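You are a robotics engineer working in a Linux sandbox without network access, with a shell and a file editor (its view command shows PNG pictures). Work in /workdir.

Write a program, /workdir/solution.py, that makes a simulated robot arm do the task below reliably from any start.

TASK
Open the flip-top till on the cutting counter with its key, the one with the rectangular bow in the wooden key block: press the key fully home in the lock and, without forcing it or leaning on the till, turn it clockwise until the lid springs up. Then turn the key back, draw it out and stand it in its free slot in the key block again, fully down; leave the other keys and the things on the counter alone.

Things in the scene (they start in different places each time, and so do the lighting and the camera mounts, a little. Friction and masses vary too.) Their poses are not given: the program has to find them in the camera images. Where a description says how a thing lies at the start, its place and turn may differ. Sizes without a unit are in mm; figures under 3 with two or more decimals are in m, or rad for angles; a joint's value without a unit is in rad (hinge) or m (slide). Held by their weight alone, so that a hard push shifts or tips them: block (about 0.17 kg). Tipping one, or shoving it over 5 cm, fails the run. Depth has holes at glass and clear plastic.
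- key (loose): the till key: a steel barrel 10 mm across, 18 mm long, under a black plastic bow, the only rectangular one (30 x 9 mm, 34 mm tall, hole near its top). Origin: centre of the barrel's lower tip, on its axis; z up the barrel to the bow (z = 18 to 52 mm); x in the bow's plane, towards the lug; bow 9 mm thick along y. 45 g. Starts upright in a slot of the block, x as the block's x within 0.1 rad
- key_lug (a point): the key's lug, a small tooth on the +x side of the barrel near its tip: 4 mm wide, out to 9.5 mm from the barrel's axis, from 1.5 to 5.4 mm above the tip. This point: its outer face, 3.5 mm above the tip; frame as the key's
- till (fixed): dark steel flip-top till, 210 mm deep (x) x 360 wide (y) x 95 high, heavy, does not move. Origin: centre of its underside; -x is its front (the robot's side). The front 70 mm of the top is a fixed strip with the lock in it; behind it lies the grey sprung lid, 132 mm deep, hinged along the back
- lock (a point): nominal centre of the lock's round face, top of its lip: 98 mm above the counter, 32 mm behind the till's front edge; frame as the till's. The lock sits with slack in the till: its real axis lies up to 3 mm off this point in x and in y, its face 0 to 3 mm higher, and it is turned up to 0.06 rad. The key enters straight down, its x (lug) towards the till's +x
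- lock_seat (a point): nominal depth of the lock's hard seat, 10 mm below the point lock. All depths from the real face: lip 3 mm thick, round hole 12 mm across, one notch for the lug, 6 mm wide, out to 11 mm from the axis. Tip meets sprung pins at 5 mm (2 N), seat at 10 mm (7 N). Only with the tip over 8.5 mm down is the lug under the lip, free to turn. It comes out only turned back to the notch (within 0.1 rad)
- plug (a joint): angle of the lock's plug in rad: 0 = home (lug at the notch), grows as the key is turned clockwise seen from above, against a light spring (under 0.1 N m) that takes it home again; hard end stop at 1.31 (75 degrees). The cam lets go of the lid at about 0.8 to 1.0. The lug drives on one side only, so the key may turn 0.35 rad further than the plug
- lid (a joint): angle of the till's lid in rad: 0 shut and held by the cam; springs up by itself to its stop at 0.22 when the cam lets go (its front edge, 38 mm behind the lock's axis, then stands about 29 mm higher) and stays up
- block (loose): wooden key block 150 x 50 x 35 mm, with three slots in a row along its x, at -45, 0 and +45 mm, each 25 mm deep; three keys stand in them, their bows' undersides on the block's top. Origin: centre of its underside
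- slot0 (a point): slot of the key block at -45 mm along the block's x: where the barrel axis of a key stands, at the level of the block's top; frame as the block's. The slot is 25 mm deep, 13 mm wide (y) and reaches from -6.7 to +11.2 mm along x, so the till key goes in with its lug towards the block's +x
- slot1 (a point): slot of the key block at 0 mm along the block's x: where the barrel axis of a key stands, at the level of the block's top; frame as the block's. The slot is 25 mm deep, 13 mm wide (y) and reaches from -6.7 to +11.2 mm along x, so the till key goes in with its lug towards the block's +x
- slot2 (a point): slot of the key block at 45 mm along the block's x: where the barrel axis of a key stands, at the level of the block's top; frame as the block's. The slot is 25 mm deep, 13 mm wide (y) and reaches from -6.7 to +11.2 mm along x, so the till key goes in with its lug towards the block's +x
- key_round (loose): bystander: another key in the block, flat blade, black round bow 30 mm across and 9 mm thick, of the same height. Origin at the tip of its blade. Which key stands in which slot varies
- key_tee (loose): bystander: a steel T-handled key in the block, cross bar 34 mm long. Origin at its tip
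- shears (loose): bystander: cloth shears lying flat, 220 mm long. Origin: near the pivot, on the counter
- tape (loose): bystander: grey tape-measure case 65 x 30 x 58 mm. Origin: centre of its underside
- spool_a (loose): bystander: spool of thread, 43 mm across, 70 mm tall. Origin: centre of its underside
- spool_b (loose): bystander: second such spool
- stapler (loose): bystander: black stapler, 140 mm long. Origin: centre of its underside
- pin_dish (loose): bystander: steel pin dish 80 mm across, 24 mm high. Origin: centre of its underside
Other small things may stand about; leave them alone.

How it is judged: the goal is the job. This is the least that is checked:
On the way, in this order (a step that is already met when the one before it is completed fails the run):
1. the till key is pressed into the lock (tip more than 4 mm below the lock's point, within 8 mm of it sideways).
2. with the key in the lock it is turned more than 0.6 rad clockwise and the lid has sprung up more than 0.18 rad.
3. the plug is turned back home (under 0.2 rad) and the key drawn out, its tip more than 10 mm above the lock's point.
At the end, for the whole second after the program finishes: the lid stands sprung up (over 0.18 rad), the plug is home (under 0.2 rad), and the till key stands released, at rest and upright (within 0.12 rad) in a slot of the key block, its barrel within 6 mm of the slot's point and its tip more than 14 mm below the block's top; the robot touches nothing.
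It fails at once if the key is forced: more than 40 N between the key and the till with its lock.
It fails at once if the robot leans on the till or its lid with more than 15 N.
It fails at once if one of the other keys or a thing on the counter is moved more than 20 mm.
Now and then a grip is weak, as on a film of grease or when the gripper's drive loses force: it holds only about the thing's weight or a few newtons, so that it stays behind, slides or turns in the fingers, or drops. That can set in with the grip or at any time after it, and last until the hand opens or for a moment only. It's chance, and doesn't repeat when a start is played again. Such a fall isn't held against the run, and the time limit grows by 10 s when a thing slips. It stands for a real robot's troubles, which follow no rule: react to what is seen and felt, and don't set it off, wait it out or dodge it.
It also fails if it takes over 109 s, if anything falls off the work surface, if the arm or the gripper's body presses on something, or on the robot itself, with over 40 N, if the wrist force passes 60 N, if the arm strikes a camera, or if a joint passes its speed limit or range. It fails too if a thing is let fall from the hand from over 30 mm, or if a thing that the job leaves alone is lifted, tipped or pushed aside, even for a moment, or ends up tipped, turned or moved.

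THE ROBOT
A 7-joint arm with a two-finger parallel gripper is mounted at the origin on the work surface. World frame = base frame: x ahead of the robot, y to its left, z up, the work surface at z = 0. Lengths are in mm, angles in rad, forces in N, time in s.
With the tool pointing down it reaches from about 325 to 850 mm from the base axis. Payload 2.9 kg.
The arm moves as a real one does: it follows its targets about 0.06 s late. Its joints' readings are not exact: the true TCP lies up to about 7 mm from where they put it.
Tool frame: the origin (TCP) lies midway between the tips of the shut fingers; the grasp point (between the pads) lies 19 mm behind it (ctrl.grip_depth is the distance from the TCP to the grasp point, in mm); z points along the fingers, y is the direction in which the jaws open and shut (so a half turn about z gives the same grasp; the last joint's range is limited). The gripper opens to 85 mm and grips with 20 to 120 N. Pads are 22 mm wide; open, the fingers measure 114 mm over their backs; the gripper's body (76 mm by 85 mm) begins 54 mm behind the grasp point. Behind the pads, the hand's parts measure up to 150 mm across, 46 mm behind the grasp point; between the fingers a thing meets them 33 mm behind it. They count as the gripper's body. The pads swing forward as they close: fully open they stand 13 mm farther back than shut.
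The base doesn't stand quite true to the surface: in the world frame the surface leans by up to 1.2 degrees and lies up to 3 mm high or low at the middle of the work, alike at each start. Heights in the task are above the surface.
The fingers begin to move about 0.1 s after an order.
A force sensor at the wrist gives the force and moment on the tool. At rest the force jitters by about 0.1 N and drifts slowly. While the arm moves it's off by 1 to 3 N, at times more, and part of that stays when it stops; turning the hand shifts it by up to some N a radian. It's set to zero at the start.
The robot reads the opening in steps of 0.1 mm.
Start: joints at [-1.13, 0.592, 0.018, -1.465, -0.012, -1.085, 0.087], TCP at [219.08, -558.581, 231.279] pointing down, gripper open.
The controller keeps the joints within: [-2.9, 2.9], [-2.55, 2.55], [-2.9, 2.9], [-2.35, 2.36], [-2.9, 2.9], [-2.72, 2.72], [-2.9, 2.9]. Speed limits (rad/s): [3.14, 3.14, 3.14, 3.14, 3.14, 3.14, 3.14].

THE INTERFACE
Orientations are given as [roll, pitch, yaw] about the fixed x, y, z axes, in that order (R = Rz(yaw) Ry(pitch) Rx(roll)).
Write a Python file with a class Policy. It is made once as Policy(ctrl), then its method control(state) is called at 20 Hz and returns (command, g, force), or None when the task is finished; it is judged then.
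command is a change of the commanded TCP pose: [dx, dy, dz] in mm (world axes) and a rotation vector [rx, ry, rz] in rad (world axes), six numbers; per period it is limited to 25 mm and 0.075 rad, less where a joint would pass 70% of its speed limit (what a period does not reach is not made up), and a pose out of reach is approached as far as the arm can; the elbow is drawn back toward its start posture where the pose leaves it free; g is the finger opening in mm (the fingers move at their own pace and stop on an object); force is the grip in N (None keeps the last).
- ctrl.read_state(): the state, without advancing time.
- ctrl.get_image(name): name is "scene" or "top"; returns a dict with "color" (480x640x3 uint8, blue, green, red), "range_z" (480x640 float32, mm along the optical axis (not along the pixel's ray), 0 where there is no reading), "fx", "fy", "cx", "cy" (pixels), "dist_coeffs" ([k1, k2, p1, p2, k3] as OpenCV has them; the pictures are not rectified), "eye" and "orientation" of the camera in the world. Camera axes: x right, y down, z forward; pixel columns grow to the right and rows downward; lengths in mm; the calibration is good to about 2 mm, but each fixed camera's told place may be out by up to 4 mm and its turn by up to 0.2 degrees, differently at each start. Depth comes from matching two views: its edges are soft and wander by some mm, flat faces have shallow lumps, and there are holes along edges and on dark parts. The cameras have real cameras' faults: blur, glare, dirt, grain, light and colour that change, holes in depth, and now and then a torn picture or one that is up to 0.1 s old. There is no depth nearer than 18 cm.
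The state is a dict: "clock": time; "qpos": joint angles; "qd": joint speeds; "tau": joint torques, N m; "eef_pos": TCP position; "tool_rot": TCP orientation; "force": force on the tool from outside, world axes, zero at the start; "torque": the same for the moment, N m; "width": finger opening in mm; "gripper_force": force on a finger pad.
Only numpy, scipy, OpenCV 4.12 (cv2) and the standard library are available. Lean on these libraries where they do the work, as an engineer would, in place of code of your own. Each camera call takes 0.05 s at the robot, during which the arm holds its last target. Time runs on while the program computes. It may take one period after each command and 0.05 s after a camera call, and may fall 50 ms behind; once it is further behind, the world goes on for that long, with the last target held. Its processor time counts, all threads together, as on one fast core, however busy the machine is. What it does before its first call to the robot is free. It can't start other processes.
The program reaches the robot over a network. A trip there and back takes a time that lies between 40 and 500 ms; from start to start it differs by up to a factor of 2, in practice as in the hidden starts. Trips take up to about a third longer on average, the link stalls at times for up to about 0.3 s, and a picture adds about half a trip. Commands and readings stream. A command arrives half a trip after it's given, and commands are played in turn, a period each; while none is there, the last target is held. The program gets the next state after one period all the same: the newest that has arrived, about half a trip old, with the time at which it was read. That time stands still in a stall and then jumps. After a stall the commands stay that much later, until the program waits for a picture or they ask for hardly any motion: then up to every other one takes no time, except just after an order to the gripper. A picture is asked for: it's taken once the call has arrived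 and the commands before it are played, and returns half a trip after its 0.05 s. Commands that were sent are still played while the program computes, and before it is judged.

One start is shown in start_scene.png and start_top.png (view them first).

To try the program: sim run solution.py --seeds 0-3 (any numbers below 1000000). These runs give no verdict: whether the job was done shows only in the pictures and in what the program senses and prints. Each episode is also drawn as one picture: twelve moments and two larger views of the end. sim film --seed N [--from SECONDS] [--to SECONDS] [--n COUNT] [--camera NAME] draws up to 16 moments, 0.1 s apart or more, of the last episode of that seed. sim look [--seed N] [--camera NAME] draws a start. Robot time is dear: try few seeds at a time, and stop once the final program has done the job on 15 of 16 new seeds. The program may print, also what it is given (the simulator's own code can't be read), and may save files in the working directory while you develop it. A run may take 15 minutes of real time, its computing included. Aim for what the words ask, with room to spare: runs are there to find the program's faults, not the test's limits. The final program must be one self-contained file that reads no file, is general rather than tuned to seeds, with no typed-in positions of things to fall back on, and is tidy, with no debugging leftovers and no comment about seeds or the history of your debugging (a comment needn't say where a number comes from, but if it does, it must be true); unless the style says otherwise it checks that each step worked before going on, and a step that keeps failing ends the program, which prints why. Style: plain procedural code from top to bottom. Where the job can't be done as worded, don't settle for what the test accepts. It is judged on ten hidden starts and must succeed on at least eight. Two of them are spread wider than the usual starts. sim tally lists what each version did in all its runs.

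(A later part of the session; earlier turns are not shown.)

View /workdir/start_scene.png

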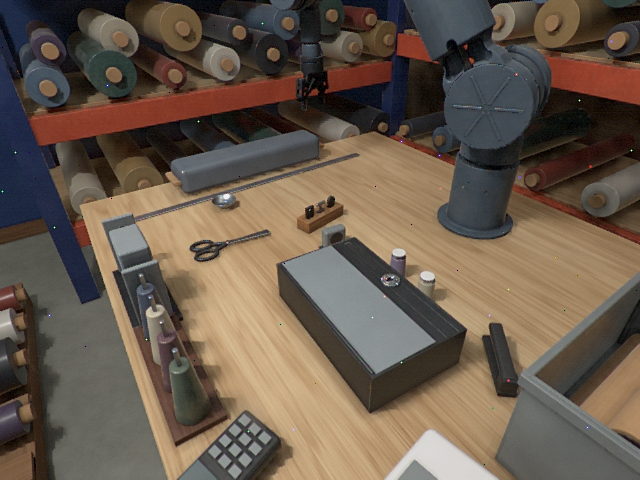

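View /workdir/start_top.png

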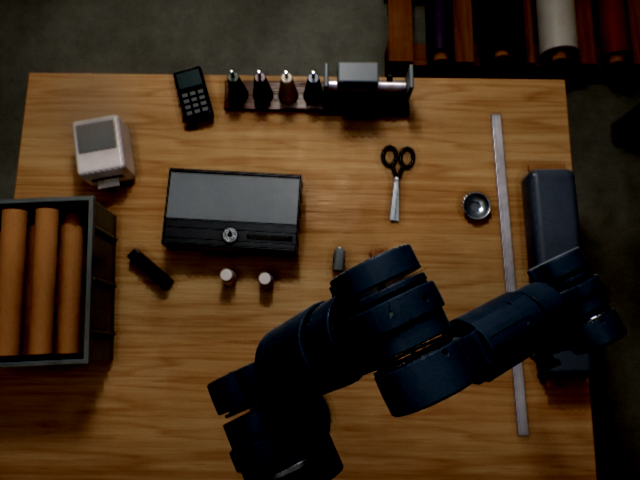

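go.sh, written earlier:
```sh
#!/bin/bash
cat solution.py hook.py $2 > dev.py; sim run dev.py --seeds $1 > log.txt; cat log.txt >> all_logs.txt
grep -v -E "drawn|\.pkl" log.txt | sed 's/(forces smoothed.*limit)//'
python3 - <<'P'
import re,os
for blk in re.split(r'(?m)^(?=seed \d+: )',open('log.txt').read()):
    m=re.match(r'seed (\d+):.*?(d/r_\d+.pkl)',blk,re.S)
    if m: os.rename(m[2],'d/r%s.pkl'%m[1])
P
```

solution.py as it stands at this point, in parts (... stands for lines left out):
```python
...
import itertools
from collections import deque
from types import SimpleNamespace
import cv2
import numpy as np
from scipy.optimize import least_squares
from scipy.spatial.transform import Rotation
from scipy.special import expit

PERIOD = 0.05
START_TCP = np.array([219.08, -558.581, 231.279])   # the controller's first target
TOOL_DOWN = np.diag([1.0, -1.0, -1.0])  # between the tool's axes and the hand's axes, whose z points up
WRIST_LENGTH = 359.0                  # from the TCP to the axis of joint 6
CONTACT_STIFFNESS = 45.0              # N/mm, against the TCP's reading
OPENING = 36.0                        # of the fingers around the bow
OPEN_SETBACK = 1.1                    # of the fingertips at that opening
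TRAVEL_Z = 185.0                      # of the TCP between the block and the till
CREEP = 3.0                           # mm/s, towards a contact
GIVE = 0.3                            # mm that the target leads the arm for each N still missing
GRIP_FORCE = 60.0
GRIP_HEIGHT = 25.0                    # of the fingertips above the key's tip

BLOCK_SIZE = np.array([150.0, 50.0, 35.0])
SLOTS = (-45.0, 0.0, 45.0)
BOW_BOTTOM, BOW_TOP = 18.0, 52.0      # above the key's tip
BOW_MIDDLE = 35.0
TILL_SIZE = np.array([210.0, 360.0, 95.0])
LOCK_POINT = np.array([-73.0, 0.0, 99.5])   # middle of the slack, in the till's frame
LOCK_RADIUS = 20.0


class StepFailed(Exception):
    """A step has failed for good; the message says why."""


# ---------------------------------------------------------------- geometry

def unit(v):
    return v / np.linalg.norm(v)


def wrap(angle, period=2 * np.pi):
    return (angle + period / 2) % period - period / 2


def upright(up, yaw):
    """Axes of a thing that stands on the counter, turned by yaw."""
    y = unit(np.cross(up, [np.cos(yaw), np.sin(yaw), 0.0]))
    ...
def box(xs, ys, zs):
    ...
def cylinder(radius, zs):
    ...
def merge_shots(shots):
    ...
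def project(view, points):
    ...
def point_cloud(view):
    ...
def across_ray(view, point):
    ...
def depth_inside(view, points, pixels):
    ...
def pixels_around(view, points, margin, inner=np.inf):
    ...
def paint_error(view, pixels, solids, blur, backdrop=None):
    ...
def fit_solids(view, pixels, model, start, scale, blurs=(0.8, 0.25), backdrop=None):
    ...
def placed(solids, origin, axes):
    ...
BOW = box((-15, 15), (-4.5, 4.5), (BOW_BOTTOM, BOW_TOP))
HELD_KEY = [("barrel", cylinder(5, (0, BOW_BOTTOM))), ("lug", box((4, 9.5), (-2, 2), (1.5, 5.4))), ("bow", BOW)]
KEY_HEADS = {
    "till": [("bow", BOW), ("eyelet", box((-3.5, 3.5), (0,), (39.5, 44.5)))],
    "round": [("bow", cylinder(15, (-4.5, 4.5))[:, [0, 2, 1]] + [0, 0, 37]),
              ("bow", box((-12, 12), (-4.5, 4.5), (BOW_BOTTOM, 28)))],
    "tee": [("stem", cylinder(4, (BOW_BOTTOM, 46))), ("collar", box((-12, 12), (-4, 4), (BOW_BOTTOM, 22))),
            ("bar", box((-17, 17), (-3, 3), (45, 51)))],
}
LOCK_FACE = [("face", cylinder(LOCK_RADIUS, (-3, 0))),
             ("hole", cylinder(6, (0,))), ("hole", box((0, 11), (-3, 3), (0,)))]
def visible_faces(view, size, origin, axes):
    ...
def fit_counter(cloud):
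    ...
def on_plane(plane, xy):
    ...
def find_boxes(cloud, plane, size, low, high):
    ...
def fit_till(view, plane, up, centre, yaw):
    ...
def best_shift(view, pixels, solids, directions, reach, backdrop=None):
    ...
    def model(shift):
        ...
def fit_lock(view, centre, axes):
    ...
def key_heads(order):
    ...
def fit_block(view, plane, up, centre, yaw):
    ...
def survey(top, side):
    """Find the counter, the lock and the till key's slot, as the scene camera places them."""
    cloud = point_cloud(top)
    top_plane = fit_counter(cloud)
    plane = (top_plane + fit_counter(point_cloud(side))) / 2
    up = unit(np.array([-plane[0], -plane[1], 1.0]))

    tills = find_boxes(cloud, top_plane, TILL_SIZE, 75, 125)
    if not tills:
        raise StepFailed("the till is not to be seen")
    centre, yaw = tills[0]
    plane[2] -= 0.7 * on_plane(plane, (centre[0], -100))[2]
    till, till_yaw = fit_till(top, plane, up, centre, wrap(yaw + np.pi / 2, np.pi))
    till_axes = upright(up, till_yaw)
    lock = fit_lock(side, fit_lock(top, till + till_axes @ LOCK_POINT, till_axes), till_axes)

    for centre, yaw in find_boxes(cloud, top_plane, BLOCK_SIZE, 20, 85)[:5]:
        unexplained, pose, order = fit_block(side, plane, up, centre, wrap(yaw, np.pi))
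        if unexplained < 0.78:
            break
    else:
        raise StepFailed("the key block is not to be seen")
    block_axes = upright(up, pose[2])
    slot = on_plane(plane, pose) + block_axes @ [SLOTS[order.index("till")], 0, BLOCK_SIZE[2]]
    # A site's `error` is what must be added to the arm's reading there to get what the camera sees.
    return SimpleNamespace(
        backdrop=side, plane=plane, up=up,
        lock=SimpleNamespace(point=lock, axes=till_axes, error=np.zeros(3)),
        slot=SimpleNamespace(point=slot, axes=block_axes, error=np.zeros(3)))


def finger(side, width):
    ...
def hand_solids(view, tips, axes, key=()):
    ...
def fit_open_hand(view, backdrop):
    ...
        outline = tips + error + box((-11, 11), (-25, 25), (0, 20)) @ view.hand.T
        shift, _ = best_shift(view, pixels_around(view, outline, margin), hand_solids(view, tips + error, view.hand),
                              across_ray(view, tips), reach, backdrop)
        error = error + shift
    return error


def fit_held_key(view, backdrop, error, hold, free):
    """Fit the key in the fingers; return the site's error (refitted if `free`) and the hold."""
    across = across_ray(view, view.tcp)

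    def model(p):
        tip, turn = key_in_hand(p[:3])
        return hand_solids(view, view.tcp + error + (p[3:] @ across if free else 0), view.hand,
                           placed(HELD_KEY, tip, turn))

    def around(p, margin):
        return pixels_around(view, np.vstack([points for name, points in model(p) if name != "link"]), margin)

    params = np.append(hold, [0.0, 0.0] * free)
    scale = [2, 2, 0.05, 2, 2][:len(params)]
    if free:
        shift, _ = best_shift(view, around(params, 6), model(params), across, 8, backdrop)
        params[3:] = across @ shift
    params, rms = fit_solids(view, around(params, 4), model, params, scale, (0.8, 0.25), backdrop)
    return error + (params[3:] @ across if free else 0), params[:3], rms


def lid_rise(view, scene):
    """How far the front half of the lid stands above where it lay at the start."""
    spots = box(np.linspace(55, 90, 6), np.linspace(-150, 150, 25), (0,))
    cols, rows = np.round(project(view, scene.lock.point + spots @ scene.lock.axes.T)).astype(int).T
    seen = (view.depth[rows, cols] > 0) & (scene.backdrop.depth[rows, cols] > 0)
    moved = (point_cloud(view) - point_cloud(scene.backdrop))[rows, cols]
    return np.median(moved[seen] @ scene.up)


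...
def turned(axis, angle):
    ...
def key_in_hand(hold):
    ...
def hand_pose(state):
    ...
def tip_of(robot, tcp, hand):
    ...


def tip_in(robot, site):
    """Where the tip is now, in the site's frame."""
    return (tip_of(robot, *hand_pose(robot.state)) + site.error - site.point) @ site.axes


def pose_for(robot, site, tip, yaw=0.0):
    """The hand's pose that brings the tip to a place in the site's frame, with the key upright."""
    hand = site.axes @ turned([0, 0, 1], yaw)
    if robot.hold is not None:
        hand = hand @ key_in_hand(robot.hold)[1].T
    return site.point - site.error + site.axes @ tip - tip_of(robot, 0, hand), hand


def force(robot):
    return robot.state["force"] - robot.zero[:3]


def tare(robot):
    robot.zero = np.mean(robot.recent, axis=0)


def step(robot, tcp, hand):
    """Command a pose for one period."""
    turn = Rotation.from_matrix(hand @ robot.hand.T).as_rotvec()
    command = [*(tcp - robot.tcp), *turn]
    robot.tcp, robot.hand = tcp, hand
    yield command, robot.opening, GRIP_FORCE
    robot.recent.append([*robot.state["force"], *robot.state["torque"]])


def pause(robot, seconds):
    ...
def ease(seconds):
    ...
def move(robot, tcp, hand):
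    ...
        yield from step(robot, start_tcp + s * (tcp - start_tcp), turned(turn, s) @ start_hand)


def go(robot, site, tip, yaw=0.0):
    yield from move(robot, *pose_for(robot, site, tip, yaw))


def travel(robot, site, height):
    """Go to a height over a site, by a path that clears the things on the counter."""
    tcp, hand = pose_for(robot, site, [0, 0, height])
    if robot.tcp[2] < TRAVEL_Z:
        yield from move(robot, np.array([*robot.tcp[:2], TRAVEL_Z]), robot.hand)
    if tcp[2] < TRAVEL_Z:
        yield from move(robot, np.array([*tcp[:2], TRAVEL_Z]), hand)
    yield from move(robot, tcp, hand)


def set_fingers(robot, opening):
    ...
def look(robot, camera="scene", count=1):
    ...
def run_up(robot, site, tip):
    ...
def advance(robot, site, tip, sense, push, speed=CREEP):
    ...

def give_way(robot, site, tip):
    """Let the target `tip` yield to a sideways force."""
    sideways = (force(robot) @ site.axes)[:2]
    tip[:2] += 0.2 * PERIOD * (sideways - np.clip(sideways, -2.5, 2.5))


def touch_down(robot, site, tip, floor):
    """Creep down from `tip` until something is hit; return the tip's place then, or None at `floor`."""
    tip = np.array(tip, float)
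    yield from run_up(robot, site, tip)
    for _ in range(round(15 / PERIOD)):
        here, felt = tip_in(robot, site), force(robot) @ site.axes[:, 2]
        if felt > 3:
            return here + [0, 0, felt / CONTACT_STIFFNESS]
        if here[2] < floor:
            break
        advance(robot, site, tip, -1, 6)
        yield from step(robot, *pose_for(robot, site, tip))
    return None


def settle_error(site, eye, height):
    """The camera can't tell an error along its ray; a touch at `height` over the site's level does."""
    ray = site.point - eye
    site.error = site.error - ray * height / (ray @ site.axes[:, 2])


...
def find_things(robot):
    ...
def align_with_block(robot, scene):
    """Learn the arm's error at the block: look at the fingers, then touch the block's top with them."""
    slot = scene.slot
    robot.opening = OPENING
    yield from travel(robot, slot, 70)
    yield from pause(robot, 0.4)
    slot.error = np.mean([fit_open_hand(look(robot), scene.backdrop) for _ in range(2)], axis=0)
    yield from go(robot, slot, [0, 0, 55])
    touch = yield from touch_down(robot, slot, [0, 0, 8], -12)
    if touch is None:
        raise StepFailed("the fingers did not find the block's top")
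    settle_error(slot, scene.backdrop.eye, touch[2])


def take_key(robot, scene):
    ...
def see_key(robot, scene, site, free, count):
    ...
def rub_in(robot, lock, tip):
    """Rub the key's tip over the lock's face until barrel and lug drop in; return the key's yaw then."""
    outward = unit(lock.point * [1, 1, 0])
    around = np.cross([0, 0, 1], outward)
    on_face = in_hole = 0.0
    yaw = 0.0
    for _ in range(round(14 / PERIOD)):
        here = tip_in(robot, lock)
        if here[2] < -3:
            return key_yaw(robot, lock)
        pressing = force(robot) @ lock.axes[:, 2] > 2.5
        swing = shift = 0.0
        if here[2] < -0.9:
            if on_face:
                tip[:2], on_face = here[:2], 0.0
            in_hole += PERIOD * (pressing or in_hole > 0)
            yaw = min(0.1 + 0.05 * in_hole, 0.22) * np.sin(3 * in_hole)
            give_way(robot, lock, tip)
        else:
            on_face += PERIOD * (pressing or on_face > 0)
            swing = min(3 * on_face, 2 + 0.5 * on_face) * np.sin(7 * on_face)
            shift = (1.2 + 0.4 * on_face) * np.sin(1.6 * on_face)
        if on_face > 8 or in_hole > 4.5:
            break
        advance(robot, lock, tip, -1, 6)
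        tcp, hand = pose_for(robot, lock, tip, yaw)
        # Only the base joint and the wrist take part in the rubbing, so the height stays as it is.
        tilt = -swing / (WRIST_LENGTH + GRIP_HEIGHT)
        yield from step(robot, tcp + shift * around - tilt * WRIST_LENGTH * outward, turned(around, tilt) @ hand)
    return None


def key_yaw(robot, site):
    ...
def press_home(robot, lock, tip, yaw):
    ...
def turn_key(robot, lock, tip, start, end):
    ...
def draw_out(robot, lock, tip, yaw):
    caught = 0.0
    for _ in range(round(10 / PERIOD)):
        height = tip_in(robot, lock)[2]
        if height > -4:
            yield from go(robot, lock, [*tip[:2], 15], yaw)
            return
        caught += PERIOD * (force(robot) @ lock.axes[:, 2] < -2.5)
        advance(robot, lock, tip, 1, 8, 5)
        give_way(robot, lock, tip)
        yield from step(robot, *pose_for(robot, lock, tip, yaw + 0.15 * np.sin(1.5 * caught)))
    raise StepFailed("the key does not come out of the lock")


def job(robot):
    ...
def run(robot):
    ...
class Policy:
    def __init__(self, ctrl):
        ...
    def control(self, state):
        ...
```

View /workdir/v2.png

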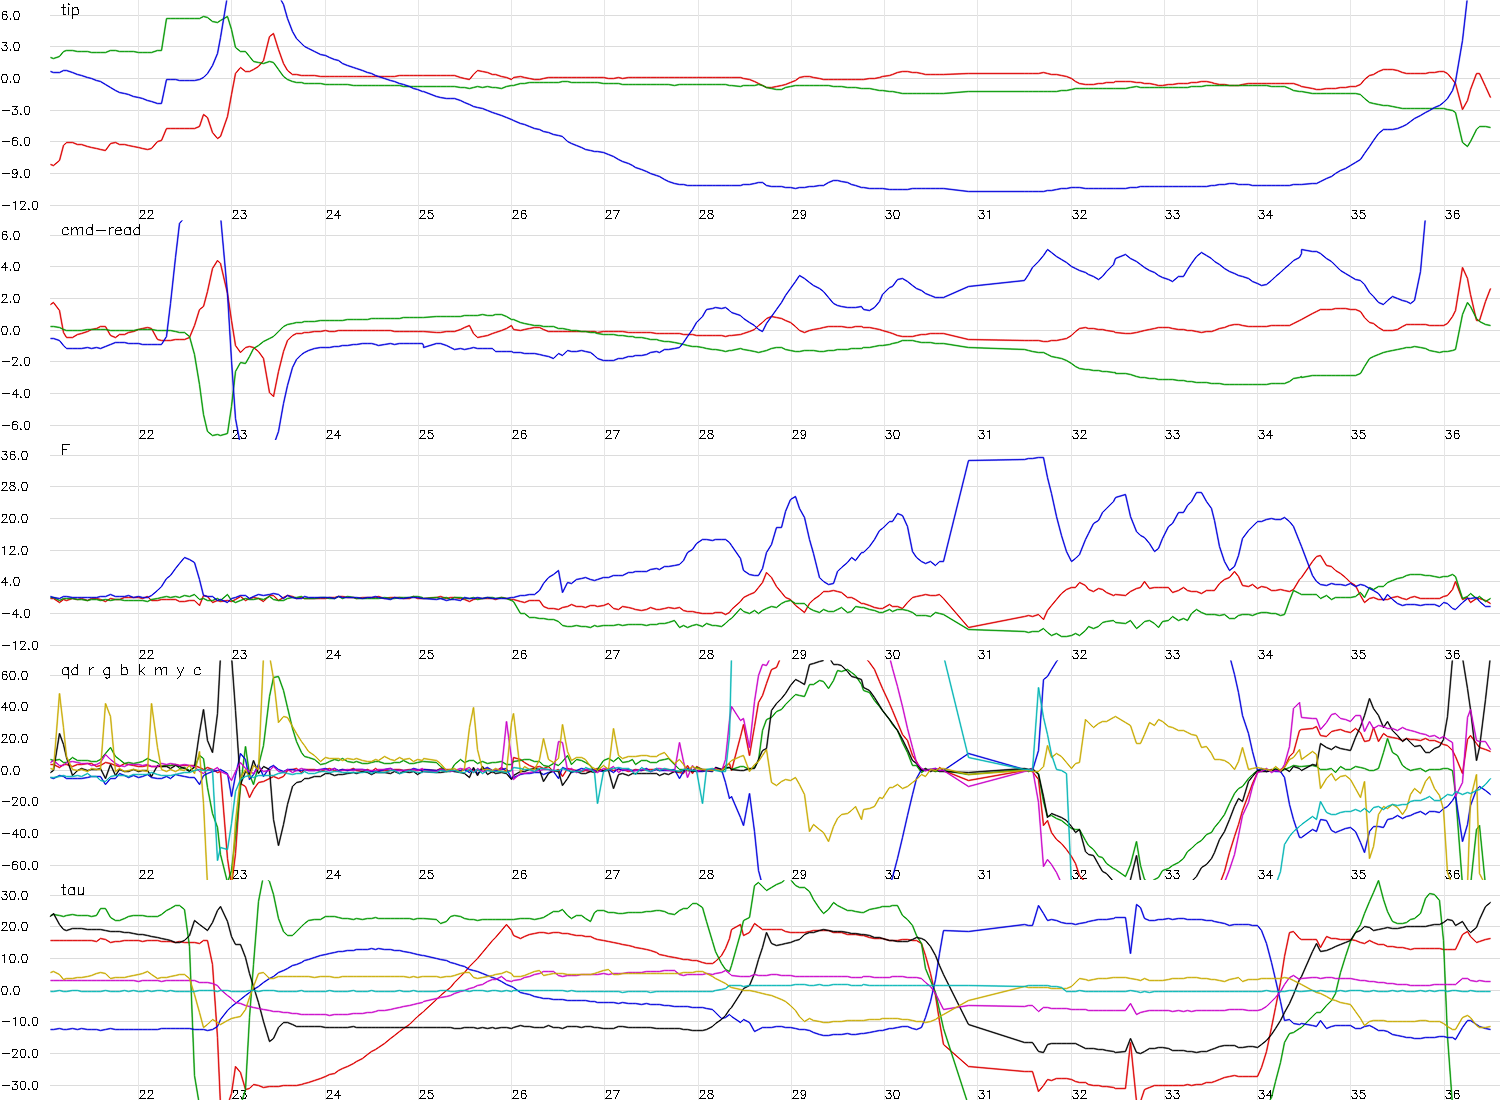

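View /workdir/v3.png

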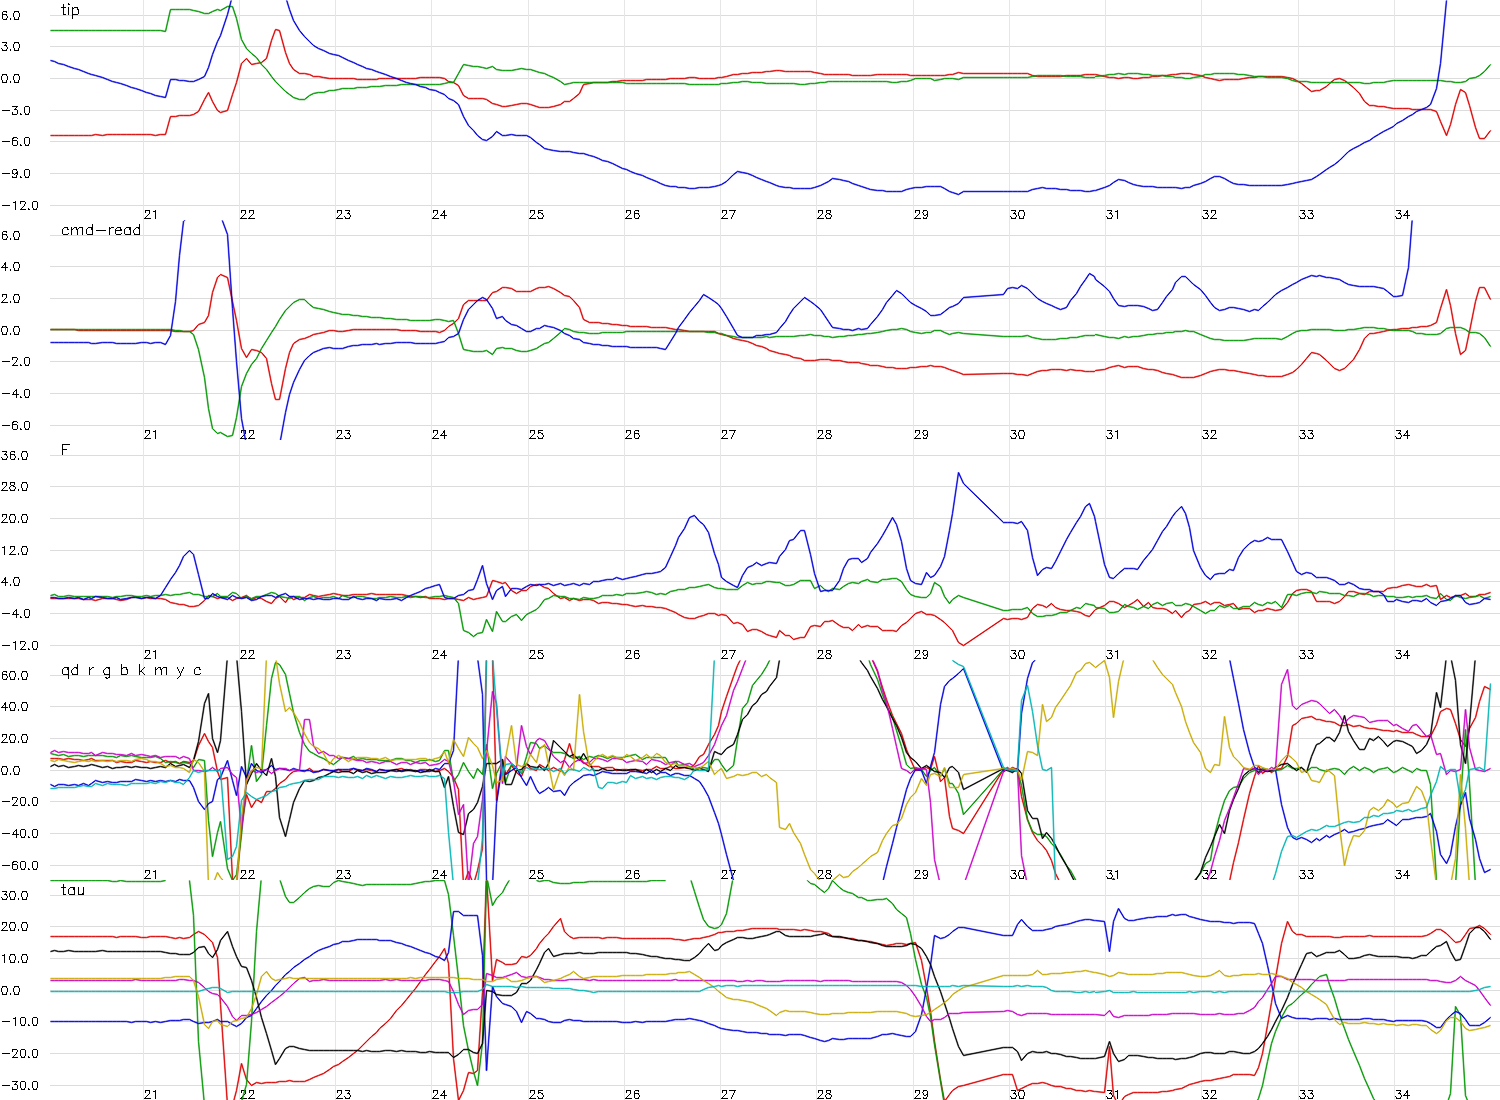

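```bash
cd /workdir; cat > e3.py <<'E'

np.set_printoptions(suppress=True,precision=2,linewidth=200)
def job(robot):
    yield from move(robot,np.array([430,-330,185.]),np.eye(3))
    for P in ([530,60,140.],[460,170,140.]):
      site=SimpleNamespace(point=np.array(P),axes=upright(unit(np.array([.005,-.02,1])),0),error=np.zeros(3))
      yield from go(robot,site,[0,0,40]); yield from pause(robot,2); yield from go(robot,site,[-5,4,-1])
      for sl in ([0,0],[0,-.7],[0,.7],[.4,-.7],[-.7,-.7]):
        for k in range(3):
            aim=np.random.randn(2); t0=robot.state['clock']
            path=lambda z:np.r_[aim+np.array(sl)*max(z-.6,0),z]
            yield from go(robot,site,path(12)); z=12; v=3; out=[]
            while len(out)<3:
                v=min(v+10,3+3*max(z-2,0)); z-=v*PERIOD
                yield from step(robot,*pose_for(robot,site,path(z)))
                h=tip_in(robot,site)
                if z<2 and h[2]<(1.5,0,-1)[len(out)]: out.append((h-path(h[2]))[:2])
            print(sl,*out,'%.1f'%(robot.state['clock']-t0))
E
cat solution.py e3.py > exp.py; sim run exp.py --seeds 4
```

```text
seed 4: ran (91.09 s)
  peaks (forces smoothed over 0.04 s; joint_speed as a share of its limit): {'wrist_N': 1.97, 'joint_speed': 0.28}
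  printed:
    [0, 0] [-0.04 -1.43] [-0.88 -0.23] [-1.35 -0.25] 2.4
    [0, 0] [0.13 0.04] [0.01 0.01] [0.   0.01] 2.6
    [0, 0] [1.62 0.33] [0.22 0.01] [ 0.05 -0.59] 2.6
    [0, -0.7] [ 0.79 -0.23] [ 1.28 -0.07] [ 1.02 -0.24] 2.8
    [0, -0.7] [0.95 1.15] [1.62 0.51] [0.27 0.21] 2.6
    [0, -0.7] [ 0.82 -0.24] [0.1 0.2] [0.04 0.01] 2.6
    [0, 0.7] [ 0.46 -0.12] [0.09 0.34] [0.08 0.27] 2.6
    [0, 0.7] [ 0.17 -0.35] [ 0.01 -0.37] [ 0.01 -0.45] 2.7
    [0, 0.7] [0.3  0.11] [0.11 0.04] [ 0.11 -0.03] 2.6
    [0.4, -0.7] [ 0.03 -0.28] [ 0.14 -0.53] [0.16 0.25] 2.7
    [0.4, -0.7] [0.14 0.92] [ 0.04 -0.16] [ 0.04 -0.16] 2.7
    [0.4, -0.7] [ 0.1 -0.1] [ 0.16 -0.14] [ 0.14 -0.16] 2.7
    [-0.7, -0.7] [-0.52  0.11] [0.31 0.06] [0.91 0.12] 2.9
    [-0.7, -0.7] [-0.02 -2.19] [ 0.39 -0.9 ] [ 0.91 -0.05] 2.8
    [-0.7, -0.7] [-0.08 -1.98] [0.29 0.03] [0.93 0.04] 2.9
    [0, 0] [ 0.35 -0.06] [ 0.34 -0.25] [0.1  0.13] 2.4
    [0, 0] [ 0.2  -0.65] [ 0.1 -0.6] [ 0.12 -0.65] 2.5
    [0, 0] [0.27 0.08] [-0.08 -0.29] [ 0.16 -0.35] 2.6
    [0, -0.7] [ 0.07 -0.83] [ 0.6 -0.1] [1.08 0.36] 2.7
    [0, -0.7] [ 0.37 -0.06] [ 1.05 -0.2 ] [ 1.67 -0.09] 2.9
    [0, -0.7] [ 0.14 -0.14] [ 0.82 -0.27] [ 1.4  -0.18] 2.8
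    [0, 0.7] [-0.01  0.62] [ 0.15 -0.44] [ 0.2  -0.56] 2.6
    [0, 0.7] [ 0.28 -0.61] [ 0.31 -0.68] [ 0.06 -0.35] 2.6
    [0, 0.7] [ 0.23 -0.88] [ 0.12 -0.21] [ 0.11 -0.13] 2.6
    [0.4, -0.7] [0.05 0.35] [0.05 0.03] [ 0.09 -0.07] 2.6
    [0.4, -0.7] [0.04 0.22] [ 0.06 -0.1 ] [ 0.1  -0.22] 2.6
    [0.4, -0.7] [ 0.3  -1.05] [ 0.24 -0.41] [-0.02  0.04] 2.6
    [-0.7, -0.7] [-0.23 -0.17] [0.34 0.14] [0.87 0.4 ] 2.8
    [-0.7, -0.7] [-0.42 -0.1 ] [0.13 0.28] [0.7  0.57] 2.8
    [-0.7, -0.7] [-0.26 -0.22] [0.25 0.19] [0.86 0.54] 2.7
seed 4 drawn, picture: /workdir/pics/film_19_4.png
1 run
```

```bash
cd /workdir; cat > p3.py <<'E'
def look(robot, camera="scene", count=1):
    view = merge_shots([robot.ctrl.get_image(camera) for _ in range(count)])
    robot.state = robot.ctrl.read_state()
    view.tcp, view.hand = hand_pose(robot.state)
    view.width = robot.state["width"]
    return view


def look_at_hand(robot):
    """Two views during which the arm stood still, so that they go with its readings."""
    yield from pause(robot, 0.7)
    views = []
    while len(views) < 4 and sum(moved < 0.5 for moved, _ in views) < 2:
        before = robot.state["eef_pos"]
        view = look(robot)
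        views.append((np.linalg.norm(view.tcp - before), view))
    return [view for _, view in sorted(views, key=lambda pair: pair[0])[:2]]


def advance(robot, site, height, push, speed=CREEP):
    """The tip's next target height on its way down, until it meets the force `push`.

    The target leads the arm only as far as the missing force warrants, so a late reading does no harm.
    """
    felt = force_in(robot, site)[2]
    lead = tip_in(robot, site)[2] - height
    return height - np.clip(GIVE * (push - felt) - lead, -0.2 if felt > push / 2 else 0, speed * PERIOD)


def poke(robot, site, aim, floor, yaw=0.0, slow_from=2.0, slant=1.0):
    """Lower the tip at `aim` (x, y) until it hits something or gets down to `floor`.

    Joints that stand still stick, so the tip comes in on a slant that keeps them all moving, and
    slows to a creep without stopping.  Returns the tip's place; raises KeySlipped if the key gives way.
    """
    outward = unit(site.point * [1, 1, 0])
    slope = slant * ((0.4 * outward - 0.6 * np.cross([0, 0, 1], outward)) @ site.axes)[:2]

    def path(height):
        return [*(aim + slope * max(height - slow_from + 1.4, 0)), height]

    height, speed = slow_from + 11, CREEP
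    yield from go(robot, site, path(height), yaw)
    while height > slow_from:
        speed = min(speed + 10, CREEP + 3 * (height - slow_from))
        height -= speed * PERIOD
        yield from step(robot, *pose_for(robot, site, path(height), yaw))
    tare(robot)
    loads = [0.0] * 8
    for _ in range(round(12 / PERIOD)):
        here, felt = tip_in(robot, site), force_in(robot, site)
        load = felt[2] - 0.5 * max(np.hypot(*felt[:2]) - 0.5, 0)   # less the friction on a wall
        if load > 3.5 or felt[2] > 5.5:
            return here + [0, 0, felt[2] / CONTACT_STIFFNESS]
        if here[2] < floor:
            break
        if robot.fresh:
            loads.append(load)
        if robot.hold is not None and here[2] > -4 and len(loads) > 16:
            # A light force that sets in and stays light is the key sliding up between the pads.
            if np.percentile(loads[-9:], 25) > max(np.median(loads[-21:-9]), 0) + 0.6:
                yield from rise(robot, site, 15)
                raise KeySlipped("the key gives way in the fingers")
        height = advance(robot, site, height, 7, CREEP if here[2] > -4 else 2 * CREEP)
        yield from step(robot, *pose_for(robot, site, path(height), yaw))
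    return here


def settle_error(site, eye, height):
    """The camera can't tell an error along its ray; a touch at `height` over the site's level does."""
    ray = site.point - eye
    site.error = site.error - ray * height / (ray @ site.axes[:, 2])


def next_aim(misses, spread, clearance):
    """The likeliest place of a hole, given where the tip has missed it.

    The rows of `spread` are the axes of the doubt about its place.
    """
    grid = np.mgrid[-6:6.1:0.2, -6:6.1:0.2].transpose(1, 2, 0)
    odds = (1 + np.sum((grid @ np.linalg.inv(spread)) ** 2, axis=2) / 5) ** -3.5
    for miss in misses:
        odds *= 1 - 0.93 * expit((clearance - np.linalg.norm(grid - miss, axis=2)) / 0.12)
    odds = cv2.GaussianBlur(odds, (0, 0), 0.5 * clearance / 0.2)
    return grid[np.unravel_index(odds.argmax(), odds.shape)]


def start_steering(robot, site):
    """The memory of `steer`, for a key that has just got into the lock."""
    target = (tip_of(robot, robot.tcp, robot.hand) + site.error - site.point) @ site.axes
    return SimpleNamespace(sent=deque([target] * 7, maxlen=7), slack=np.zeros(3), centre=tip_in(robot, site)[:2])


def steer(robot, site, memory, height, push, yaw):
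    """Keep the key's tip in the hole at a height, pressing with `push`, for one period.

    In contact the arm stays some mm off its target, by an amount that changes whenever a joint
    reverses.  That slack is estimated against the target of one delay ago, and taken off the next.
    """
    if robot.fresh:
        felt = force_in(robot, site)
        unloaded = tip_in(robot, site) - felt / SERVO_STIFFNESS
        memory.slack += [0.1, 0.1, 0.3] * (np.clip(unloaded - memory.sent[0], -6, 6) - memory.slack)
        memory.centre += 0.03 * PERIOD * (felt[:2] - np.clip(felt[:2], -5, 5))
    target = np.array([*memory.centre, height - push / SERVO_STIFFNESS[2]]) - memory.slack
    memory.sent.append(target)
    yield from step(robot, *pose_for(robot, site, target, yaw))


# ---------------------------------------------------------------- the steps of the job

def find_things(robot):
    """Swing the arm out of the top camera's way and survey the counter."""
    for swing in (-0.5, -0.25, -0.1):
        yield from move(robot, turned([0, 0, 1], swing) @ robot.tcp, robot.hand)
        scene = survey(look(robot, "top", 2), look(robot, "scene", 3))
        if scene:
            return scene
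    raise StepFailed("the till or the key block is not to be seen")


def align_with_block(robot, scene):
    """Learn the arm's error at the block: look at the fingers, then touch the block's top with them."""
    slot = scene.slot
    robot.opening = OPENING
    yield from travel(robot, slot, [0, 0, 65])
    views = yield from look_at_hand(robot)
    slot.error = np.mean([fit_open_hand(view, scene.backdrop) for view in views], axis=0)
    touch = yield from poke(robot, slot, np.zeros(2), -12, slow_from=7, slant=0)
    if touch[2] < -12:
        raise StepFailed("the fingers did not find the block's top")
    settle_error(slot, scene.backdrop.eye, touch[2])
    scene.lock.error = slot.error


def grip_key(robot, site, tip, yaw=0.0, opening=OPENING):
    """Grip the key that stands with its tip at a place in the site's frame."""
    for _ in range(3):
        if robot.opening < opening:
            yield from set_fingers(robot, opening)
        robot.hold = None
        yield from go(robot, site, np.add(tip, [0, 0, GRIP_HEIGHT + OPEN_SETBACK]), yaw)
        yield from pause(robot, 0.3)
        yield from set_fingers(robot, 0)
        x, _, z = tip - tip_in(robot, site)
        robot.hold = np.array([x, z + OPEN_SETBACK + BOW_MIDDLE, 0.0])
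        robot.weak = False
        if has_key(robot) and robot.state["gripper_force"] > GRIP_FORCE / 2:
            return
    raise StepFailed("the fingers get no firm grip on the key")


def take_key(robot, slot):
    for _ in range(3):
        yield from grip_key(robot, slot, [0, 0, -BOW_BOTTOM])
        yield from rise(robot, slot, 30)
        yield from pause(robot, 0.3)
        if has_key(robot):
            return
    raise StepFailed("the key stays behind in the block")


def see_key(robot, scene, site):
    """Carry the key to where it shows well near a site; return the arm's error that the camera sees there.

    If the key has moved in the fingers, its hold is measured anew and marked as weak.
    """
    spot = clear_spot(scene.backdrop, site)
    yield from travel(robot, site, spot)
    views = yield from look_at_hand(robot)
    if not has_key(robot):
        raise KeyDropped("the key has fallen from the fingers")
    error, hold, gain = fit_held_key(views, scene.backdrop, site.error, robot.hold)
    return error


def find_lock_face(robot, scene):
    """Learn the arm's error at the lock: look at the key, then touch the face beside the hole."""
    lock = scene.lock
    lock.error = yield from see_key(robot, scene, lock)
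    if robot.weak:
        raise KeySlipped("the grip on the key is weak")
    beside = 7 * across_ray(scene.backdrop, lock.point)[0] @ lock.axes
    touch = yield from poke(robot, lock, beside[:2], -8, slow_from=5, slant=0)
    if touch[2] < -8:
        yield from rise(robot, lock, 15)
        raise KeySlipped("the key did not meet the lock's face")
    settle_error(lock, scene.backdrop.eye, touch[2])


def enter_lock(robot, scene):
    """Poke until barrel and lug pass the lip; return the key's yaw then."""
    lock = scene.lock
    x, y, _ = across_ray(scene.backdrop, lock.point)[0] @ lock.axes
    spread = np.array([[0.8 * x, 0.8 * y], [-1.2 * y, 1.2 * x]])
    misses, finds = [], []
    yaws = itertools.cycle((0.08, -0.08, 0.0, 0.15, -0.15))
    aim, yaw = np.zeros(2), 0.0
    for _ in range(14):
        stop = yield from poke(robot, lock, aim, -3.6, yaw)
        if stop[2] < -2.6:
            return yaw
        if stop[2] < -1:   # the barrel is in the hole, but the lug lies on the face
            finds.append(stop[:2])
            aim, yaw = np.mean(finds, axis=0), next(yaws)
        else:
            misses.append(stop[:2])
            centre = np.mean(finds, axis=0) if finds else np.zeros(2)
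            aim = centre + next_aim(misses - centre, 0.4 * np.eye(2) if finds else spread, 1.0)
        yield from rise(robot, lock, 5)
    raise StepFailed("the key does not go into the lock")


def press_home(robot, lock, yaw):
    """Press the key through the sprung pins on to the hard seat; return whether it got there."""
    x, y, height = (tip_of(robot, robot.tcp, robot.hand) + lock.error - lock.point) @ lock.axes
    for _ in range(round(6 / PERIOD)):
        depth, felt = -tip_in(robot, lock)[2], force_in(robot, lock)[2]
        if depth > SEAT_DEPTH - 0.7 and felt > 9:
            return True
        if felt < depth - 6:   # 3 N short of what the pins push with
            robot.weak = True
            break
        height = advance(robot, lock, height, 13)
        yield from step(robot, *pose_for(robot, lock, [x, y, height], yaw))
    return False


def turn_key(robot, lock, memory, start, end):
    """Turn the key slowly, held just off the seat; stop early if it binds.  Returns the yaw reached."""
    yaw = start
    for phase in np.linspace(0, np.pi, round((1.5 + abs(end - start) / 0.24) / PERIOD)):
        torque = (robot.state["torque"] - robot.zero[3:]) @ lock.axes[:, 2]
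        if torque * np.sign(start - end) > TORQUE_LIMIT:
            break
        yaw = start + (end - start) * (1 - np.cos(phase)) / 2
        yield from steer(robot, lock, memory, -TURN_DEPTH, 0 if robot.weak else PIN_FORCE, yaw)
    return yaw


def unlock(robot, scene, memory, home):
    """Turn the key clockwise until the lid is up, and back; return whether the lid is up."""
    yaw = home
    for angle in (1.25, 1.42):
        yaw = yield from turn_key(robot, scene.lock, memory, yaw, -angle)
        opened = lid_rise(look(robot), scene) > 10
        if opened:
            break
    yaw = yield from turn_key(robot, scene.lock, memory, yaw, home)
    if abs(yaw - home) > 0.1:
        raise StepFailed("the key does not turn back")
    return opened


def draw_out(robot, lock, memory, home):
    """Ease the key up through the lip, feeling for the notch if the lug catches."""
    height, caught = tip_in(robot, lock)[2], 0.0
    for _ in range(round(12 / PERIOD)):
        here = tip_in(robot, lock)[2]
        if here > -1:
            yield from rise(robot, lock, 35)
            yield from pause(robot, 0.3)
            return
        caught += PERIOD * (here < -7 and force_in(robot, lock)[2] < -2.5)
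        height = min(height + 7 * PERIOD, here + (1 if here < -7.5 else 3))
        yield from steer(robot, lock, memory, height, np.interp(height, (-TURN_DEPTH, -8), (PIN_FORCE, 0)),
                         home + 0.14 * np.sin(caught))
    raise StepFailed("the key does not come out of the lock")


def work_lock(robot, scene):
    """Put the key in, open the lid and take the key out again."""
    lock = scene.lock
    yield from find_lock_face(robot, scene)
    home = yield from enter_lock(robot, scene)
    on_pins = [*tip_in(robot, lock)[:2], -PIN_DEPTH]
    seated = yield from press_home(robot, lock, home)
    if robot.weak:
        yield from grip_key(robot, lock, on_pins, home, LOOSE_OPENING)
        seated = yield from press_home(robot, lock, home)
    memory = start_steering(robot, lock)
    if seated:
        scene.opened = yield from unlock(robot, scene, memory, home)
    for _ in range(3):
        if robot.weak or not has_key(robot):
            yield from grip_key(robot, lock, on_pins, home, LOOSE_OPENING if has_key(robot) else OPENING)
            memory = start_steering(robot, lock)
        yield from draw_out(robot, lock, memory, home)
        if has_key(robot):
            return
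    raise StepFailed("the key stays behind in the lock")


def put_key_back(robot, scene):
    """Stand the key in its slot and let go of it."""
    slot = scene.slot
    yield from see_key(robot, scene, slot)
    misses = []
    for _ in range(10):
        stop = yield from poke(robot, slot, next_aim(misses, 1.2 * np.eye(2), 1.5), -BOW_BOTTOM - 3)
        if stop[2] < -10:
            yield from set_fingers(robot, OPENING)
            robot.hold = None
            return
        misses.append(stop[:2])
        yield from rise(robot, slot, 5)
    raise StepFailed("the key does not go into its slot")


def job(robot):
    scene = yield from find_things(robot)
    yield from align_with_block(robot, scene)
    for _ in range(3):
        yield from take_key(robot, scene.slot)
        try:
            if not robot.weak:
                yield from work_lock(robot, scene)
        except KeySlipped as reason:
            print("Taking a new grip:", reason)
        yield from put_key_back(robot, scene)
        if scene.opened:
            break
    else:
        raise StepFailed("the lid does not open")
    yield from rise(robot, scene.slot, 80)
    look(robot)


def run(robot):
    try:
        yield from job(robot)
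    except StepFailed as reason:
        print("Stopped:", reason)


class Policy:
    def __init__(self, ctrl):
        state = ctrl.read_state()
        self.robot = SimpleNamespace(
            ctrl=ctrl, state=state, fresh=True,
            tcp=START_TCP, hand=turned([0, 0, 1], state["tool_rot"][2]), opening=85.0,
            hold=None, weak=False, zero=np.zeros(6), recent=deque(maxlen=8))
        self.commands = run(self.robot)

    def control(self, state):
        self.robot.fresh = state["clock"] > self.robot.state["clock"]
        self.robot.state = state
        return next(self.commands, None)
E
python3 - <<'E'
s=open('solution.py').read()
s=s[:s.index('def look(')]+open('p3.py').read()
s=s.replace('''def force(robot):
    return robot.state["force"] - robot.zero[:3]
''','''def force_in(robot, site):
    return (robot.state["force"] - robot.zero[:3]) @ site.axes


def has_key(robot):
    return 5 < robot.state["width"] < 12
''').replace('''*robot.state["torque"]])
''','''*robot.state["torque"]])
    if robot.hold is not None and robot.state["gripper_force"] < GRIP_FORCE / 2:
        robot.weak = True
''').replace('''def travel(robot, site, height):
    """Go to a height over a site, by a path that clears the things on the counter."""
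    tcp, hand = pose_for(robot, site, [0, 0, height])
''','''def rise(robot, site, height):
    """Go straight up until the tip is at a height over the site."""
    yield from move(robot, robot.tcp + (height - target_in(robot, site)[2]) * site.axes[:, 2], robot.hand)


def travel(robot, site, tip):
    """Go to a place over a site, by a path that clears the things on the counter."""
    tcp, hand = pose_for(robot, site, tip)
    if np.linalg.norm((tcp - robot.tcp)[:2]) > 70:
        if robot.tcp[2] < TRAVEL_Z:
            yield from move(robot, np.array([*robot.tcp[:2], TRAVEL_Z]), robot.hand)
        if tcp[2] < TRAVEL_Z - 20:
            yield from move(robot, np.array([*tcp[:2], TRAVEL_Z]), hand)
''').replace('''    if robot.tcp[2] < TRAVEL_Z:
        yield from move(robot, np.array([*robot.tcp[:2], TRAVEL_Z]), robot.hand)
    if tcp[2] < TRAVEL_Z:
        yield from move(robot, np.array([*tcp[:2], TRAVEL_Z]), hand)
''','').replace('''def pose_for(''','''def target_in(robot, site):
    """Where the tip has been sent, in the site's frame."""
    return (tip_of(robot, robot.tcp, robot.hand) + site.error - site.point) @ site.axes


def pose_for(''').replace("target = (tip_of(robot, robot.tcp, robot.hand) + site.error - site.point) @ site.axes","target = target_in(robot, site)").replace("(tip_of(robot, robot.tcp, robot.hand) + lock.error - lock.point) @ lock.axes","target_in(robot, lock)")
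s=s.replace('''says why."""
''','''says why."""


class KeySlipped(StepFailed):
    """The key is still in the fingers, but no longer firmly."""


class KeyDropped(StepFailed):
    """The key is no longer in the fingers."""
''').replace('''LOCK_RADIUS = 20.0
''','''LOCK_RADIUS = 20.0
PIN_DEPTH, TURN_DEPTH, SEAT_DEPTH = 5.0, 9.6, 10.0
PIN_FORCE = 6.5                       # at TURN_DEPTH
TORQUE_LIMIT = 0.22                   # N m
''').replace('''OPENING = 36.0 ''','''SERVO_STIFFNESS = np.array([6.0, 6.0, 9.0])   # N/mm, against the TCP's target
LOOSE_OPENING = 20.0
OPENING = 36.0 ''')
s=s.replace('raise StepFailed("the till is not to be seen")','return None').replace('raise StepFailed("the key block is not to be seen")','return None').replace("plane=plane, up=up,","plane=plane, up=up, opened=False,")
a=s.index('def fit_held_key');b=s.index('def lid_rise')
s=s[:a]+'''def held_solids(view, error, hold):
    return hand_solids(view, view.tcp + error, view.hand, placed(HELD_KEY, *key_in_hand(hold)))


def fit_held_key(views, backdrop, error, hold):
    found = []
    for view in views:
        for margin, reach in ((6, 8), (3, 0)):
            solids = held_solids(view, error, hold)
            outline = np.vstack([points for name, points in solids if name != "link"])
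            error = error + best_shift(view, pixels_around(view, outline, margin), solids,
                                       across_ray(view, view.tcp), reach, backdrop)[0]
        found.append(error)
    return np.mean(found, axis=0), hold, found[0] - found[1]


def clear_spot(backdrop, site):
    """A place over a site where the camera sees the held key against a light, even ground."""
    grey = backdrop.color.mean(axis=2)
    side = across_ray(backdrop, site.point)[0] @ site.axes

    def merit(tip):
        outline = site.point + (tip + box((-15, 15), (-11, 11), (0, 50))) @ site.axes.T
        cols, rows = pixels_around(backdrop, outline, 3).T
        shades = grey[rows, cols]
        return np.log(max(shades.mean() - 1.5 * shades.std(), 1)) - np.linalg.norm(tip) / 250

    return max((shift * side + [0, 0, height] for shift in range(-60, 61, 20) for height in range(50, 121, 14)),
               key=merit)


'''+s[b:]
open('solution.py','w').write(s)
h=open('hook.py').read()
h=h.replace("touch_down","poke").replace("force(rb)","force_in(rb,a[1])")
open('hook.py','w').write(h)
E
./go.sh 0-5
```

```text
seed 0: ran (62.41 s, 0.62 s of it while the program computed)
  peaks : {'wrist_N': 14.27, 'joint_speed': 0.29}
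  printed:
    3.0 survey ns lock [507.75  95.94 104.7 ] slot [ 451.8  -390.29   30.47]
    8.6 fit_open_hand [-3.1   0.62  1.72] 
    8.6 fit_open_hand [-3.85  0.96  1.81] 
    12.0 poke [ 0.02 -0.04  2.33] 
    12.0 settle_error None [-5.45 -3.09 -0.64]
    13.3 grip_key None 
    18.9 fit_held_key ([-3.28 -6.76  1.13], [-0.07 10.    0.  ], [ 0.01  0.1  -0.11]) 
    21.4 poke [-6.61  3.75  2.17] 
    21.4 settle_error None [-5.12 -8.84 -1.07]
    23.8 poke [-0.16  0.49  0.05] 
    26.6 poke [-0.05 -0.78  0.02] 
    29.7 poke [1.79 0.75 0.06] 
    32.5 poke [-0.54 -0.65 -0.01] 
    35.5 poke [1.11 1.69 0.06] 
    38.4 poke [1.3  0.28 0.06] 
    41.2 poke [-0.91 -2.24 -0.1 ] 
    44.0 poke [-1.06  0.31  0.03] 
    46.7 poke [-1.44 -0.3   0.01] 
    49.4 poke [0.21 2.25 0.06] 
    52.2 poke [ 1.45 -0.88  0.01] 
    55.0 poke [-1.77 -1.86 -0.07] 
    57.9 poke [ 0.87 -1.88  0.  ] 
    60.6 poke [-0.6   1.68  0.04] 
    Stopped: the key does not go into the lock
seed 1: ran (47.62 s, 0.82 s of it while the program computed)
  peaks : {'wrist_N': 14.16, 'joint_speed': 0.27}
  printed:
    3.0 survey ns lock [532.72  35.63 102.79] slot [ 384.92 -432.43   28.33]
    8.1 fit_open_hand [-1.82  2.64 -3.2 ] 
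    8.1 fit_open_hand [-1.64  2.58 -3.27] 
    12.6 poke [ 0.01 -0.04 -1.15] 
    12.6 settle_error None [-0.66  4.64 -2.04]
    16.3 grip_key None 
    21.4 fit_held_key ([ 1.64  2.3  -1.06], [-0.53  8.66  0.  ], [-0.06  0.07 -0.03]) 
    Taking a new grip: the grip on the key is weak
    26.1 fit_held_key ([-1.53  5.11 -2.03], [-0.53  8.66  0.  ], [ 0.04 -0.02  0.  ]) 
    27.9 poke [ 0.07 -2.3   3.21] 
    29.5 poke [-1.01 -2.95  3.31] 
    31.0 poke [-0.3  -2.11  3.21] 
    33.2 poke [ 0.98 -0.74  3.05] 
    35.4 poke [-0.2  -0.94  3.16] 
    37.7 poke [ 0.39 -0.09  2.74] 
    40.3 poke [-0.89  0.83  1.03] 
    42.3 poke [2.17 1.   2.82] 
    44.3 poke [1.43 1.38 2.67] 
    45.9 poke [-2.72 -2.41  3.12] 
    Stopped: the key does not go into its slot
seed 2: ran (70.14 s, 0.9 s of it while the program computed)
  peaks : {'wrist_N': 29.23, 'joint_speed': 0.26}
  printed:
    2.8 survey ns lock [541.24  18.05 102.67] slot [ 476.1  -365.88   30.4 ]
    8.3 fit_open_hand [-6.27  2.73  0.23] 
    8.3 fit_open_hand [-6.27  2.73  0.23] 
    12.1 poke [ 0.02 -0.03  1.21] 
    12.1 settle_error None [-7.2   0.7  -1.02]
    13.5 grip_key None 
    18.6 fit_held_key ([-4.49 -1.52 -0.43], [ 0.09 10.16  0.  ], [ 0.05 -0.02 -0.01]) 
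    22.4 poke [-7.67  2.06 -0.82] 
    22.4 settle_error None [-3.88 -0.56  0.41]
    25.0 poke [ 0.3   0.05 -0.01] 
    27.9 poke [-0.16 -0.79 -0.1 ] 
    30.4 poke [0.42 1.39 0.03] 
    33.6 poke [-0.71  0.84 -0.  ] 
    37.6 poke [-1.06 -1.76 -3.69] 
    40.0 press_home True tip [ -1.11  -2.05 -10.14] F [ 0.1  -3.93 10.22]
    46.7 turn_key -1.25 tip [ -0.16  -1.15 -10.26] F [ 2.04 -4.8   8.36]
    47.1 lid_rise 18.95 
    53.9 turn_key 0.00 tip [-1.07 -3.65 -9.13] F [3.8  3.72 4.81]
    56.2 draw_out None 
    60.5 fit_held_key ([-7.11  0.98 -1.61], [ 0.09 10.16  0.  ], [ 0.04 -0.02 -0.01]) 
    66.9 poke [  0.39   0.2  -18.04] 
seed 3: ran (71.75 s, 0.78 s of it while the program computed)
  peaks : {'wrist_N': 28.52, 'joint_speed': 0.32}
  printed:
    2.8 survey ns lock [458.69  -8.83 102.17] slot [ 318.21 -384.55   31.55]
    7.7 fit_open_hand [-4.03  2.15  0.64] 
    7.7 fit_open_hand [-4.47  2.45  0.58] 
    11.9 poke [ 0.01 -0.03  0.15] 
    11.9 settle_error None [-4.4   2.05  0.46]
    13.2 grip_key None 
    17.9 fit_held_key ([-2.4  -0.42  1.65], [-0.1   9.99  0.  ], [ 0.08 -0.06 -0.01]) 
    21.1 poke [-5.4   4.46  0.56] 
    21.1 settle_error None [-2.91 -1.09  1.09]
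    23.5 poke [ 0.1  -0.12 -0.08] 
    25.9 poke [0.84 0.82 0.01] 
    28.4 poke [-0.89 -0.8  -0.51] 
    30.8 poke [-0.72  0.89 -0.02] 
    33.3 poke [ 0.71 -1.18 -0.29] 
    35.6 poke [0.9  2.22 0.03] 
    39.3 poke [-0.71 -2.05 -3.76] 
    41.5 press_home True tip [ -0.82  -1.98 -10.15] F [-0.27  1.33  9.67]
    48.2 turn_key -1.25 tip [ -1.26  -3.21 -10.51] F [-8.35 -8.47 21.32]
    48.5 lid_rise 18.46 
    55.2 turn_key 0.00 tip [-1.52 -3.23 -9.11] F [1.14 4.45 5.09]
    57.5 draw_out None 
    62.2 fit_held_key ([-5.21  2.32  0.94], [-0.1   9.99  0.  ], [-0.   -0.04  0.08]) 
    68.5 poke [  0.    -0.09 -18.33] 
seed 4: ran (73.2 s, 0.87 s of it while the program computed)
  peaks : {'wrist_N': 29.93, 'joint_speed': 0.3}
  printed:
    3.3 survey ns lock [545.46  85.91 103.98] slot [ 441.58 -361.85   31.01]
    9.0 fit_open_hand [-6.99  0.89  5.23] 
    9.0 fit_open_hand [-7.12  1.    5.16] 
    11.4 poke [ 0.03 -0.03  5.64] 
    11.4 settle_error None [-12.14  -8.49  -0.61]
    12.8 grip_key None 
    18.4 fit_held_key ([-9.17 -9.46 -2.33], [ 0.96 10.28  0.  ], [-0.03  0.06 -0.04]) 
    22.3 poke [-6.3   3.05 -0.38] 
    22.3 settle_error None [-8.86 -9.06 -1.94]
    25.2 poke [ 0.46  0.03 -0.  ] 
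    28.3 poke [ 0.03 -0.69 -0.06] 
    31.4 poke [0.03 1.57 0.04] 
    34.7 poke [-1.06  0.2  -0.01] 
    39.3 poke [-0.81 -1.66 -3.62] 
    41.5 press_home True tip [ -1.02  -1.75 -10.11] F [-0.57 -5.43  9.98]
    48.1 turn_key -1.25 tip [ -0.86  -1.28 -10.33] F [-0.57 -3.65 11.48]
    48.6 lid_rise 18.45 
    55.4 turn_key 0.00 tip [-1.18 -3.52 -9.37] F [1.03 3.23 5.48]
    58.0 draw_out None 
    63.0 fit_held_key ([-12.26  -8.56  -0.35], [ 0.96 10.28  0.  ], [-0.09 -0.08  0.23]) 
    69.8 poke [  0.1   -0.41 -18.  ] 
seed 5: ran (97.34 s, 1.08 s of it while the program computed)
  peaks : {'wrist_N': 37.06, 'joint_speed': 0.28}
  printed:
    3.4 survey ns lock [537.06 206.96 106.74] slot [ 352.77 -261.09   34.15]
    9.3 fit_open_hand [-1.64 -1.36  4.07] 
    9.3 fit_open_hand [-1.51 -1.28  3.79] 
    12.5 poke [ 0.21 -0.09  2.97] 
    12.5 settle_error None [-4.65 -5.74  0.89]
    13.9 grip_key None 
    20.0 fit_held_key ([-1.83 -7.21 -0.38], [-0.17  9.89  0.  ], [ 0.02 -0.01 -0.01]) 
    24.0 poke [-5.82  4.11 -0.87] 
    24.0 settle_error None [-1.12 -6.52  0.5 ]
    27.0 poke [ 0.64 -0.23 -0.09] 
    Taking a new grip: the key gives way in the fingers
    36.2 fit_held_key ([-5.16 -5.5   1.05], [-0.17  9.89  0.  ], [-0.01 -0.07  0.13]) 
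    43.1 poke [ -0.41   0.04 -18.27] 
    45.3 grip_key None 
    51.0 fit_held_key ([-1.05 -6.47  0.39], [ 0.07 10.52  0.  ], [-0.03 -0.04  0.07]) 
    55.1 poke [-5.36  4.89 -0.57] 
    55.1 settle_error None [-0.59 -6.02  0.96]
    59.2 poke [ 0.26 -0.85 -4.01] 
    61.6 press_home True tip [  0.49  -0.98 -10.11] F [-3.75 -5.8   9.05]
    68.3 turn_key -1.25 tip [ -0.22  -1.53 -10.37] F [ -5.56 -11.44  14.57]
    68.7 lid_rise 18.76 
    75.5 turn_key 0.00 tip [ 0.78 -2.17 -9.33] F [-1.4   3.8   5.19]
    78.3 draw_out None 
    83.5 fit_held_key ([-4.82 -6.01  1.52], [ 0.07 10.52  0.  ], [-0.06  0.06 -0.03]) 
    87.0 poke [-0.06 -0.14 -2.81] 
    93.9 poke [  0.51   1.44 -18.69] 
6 run
```

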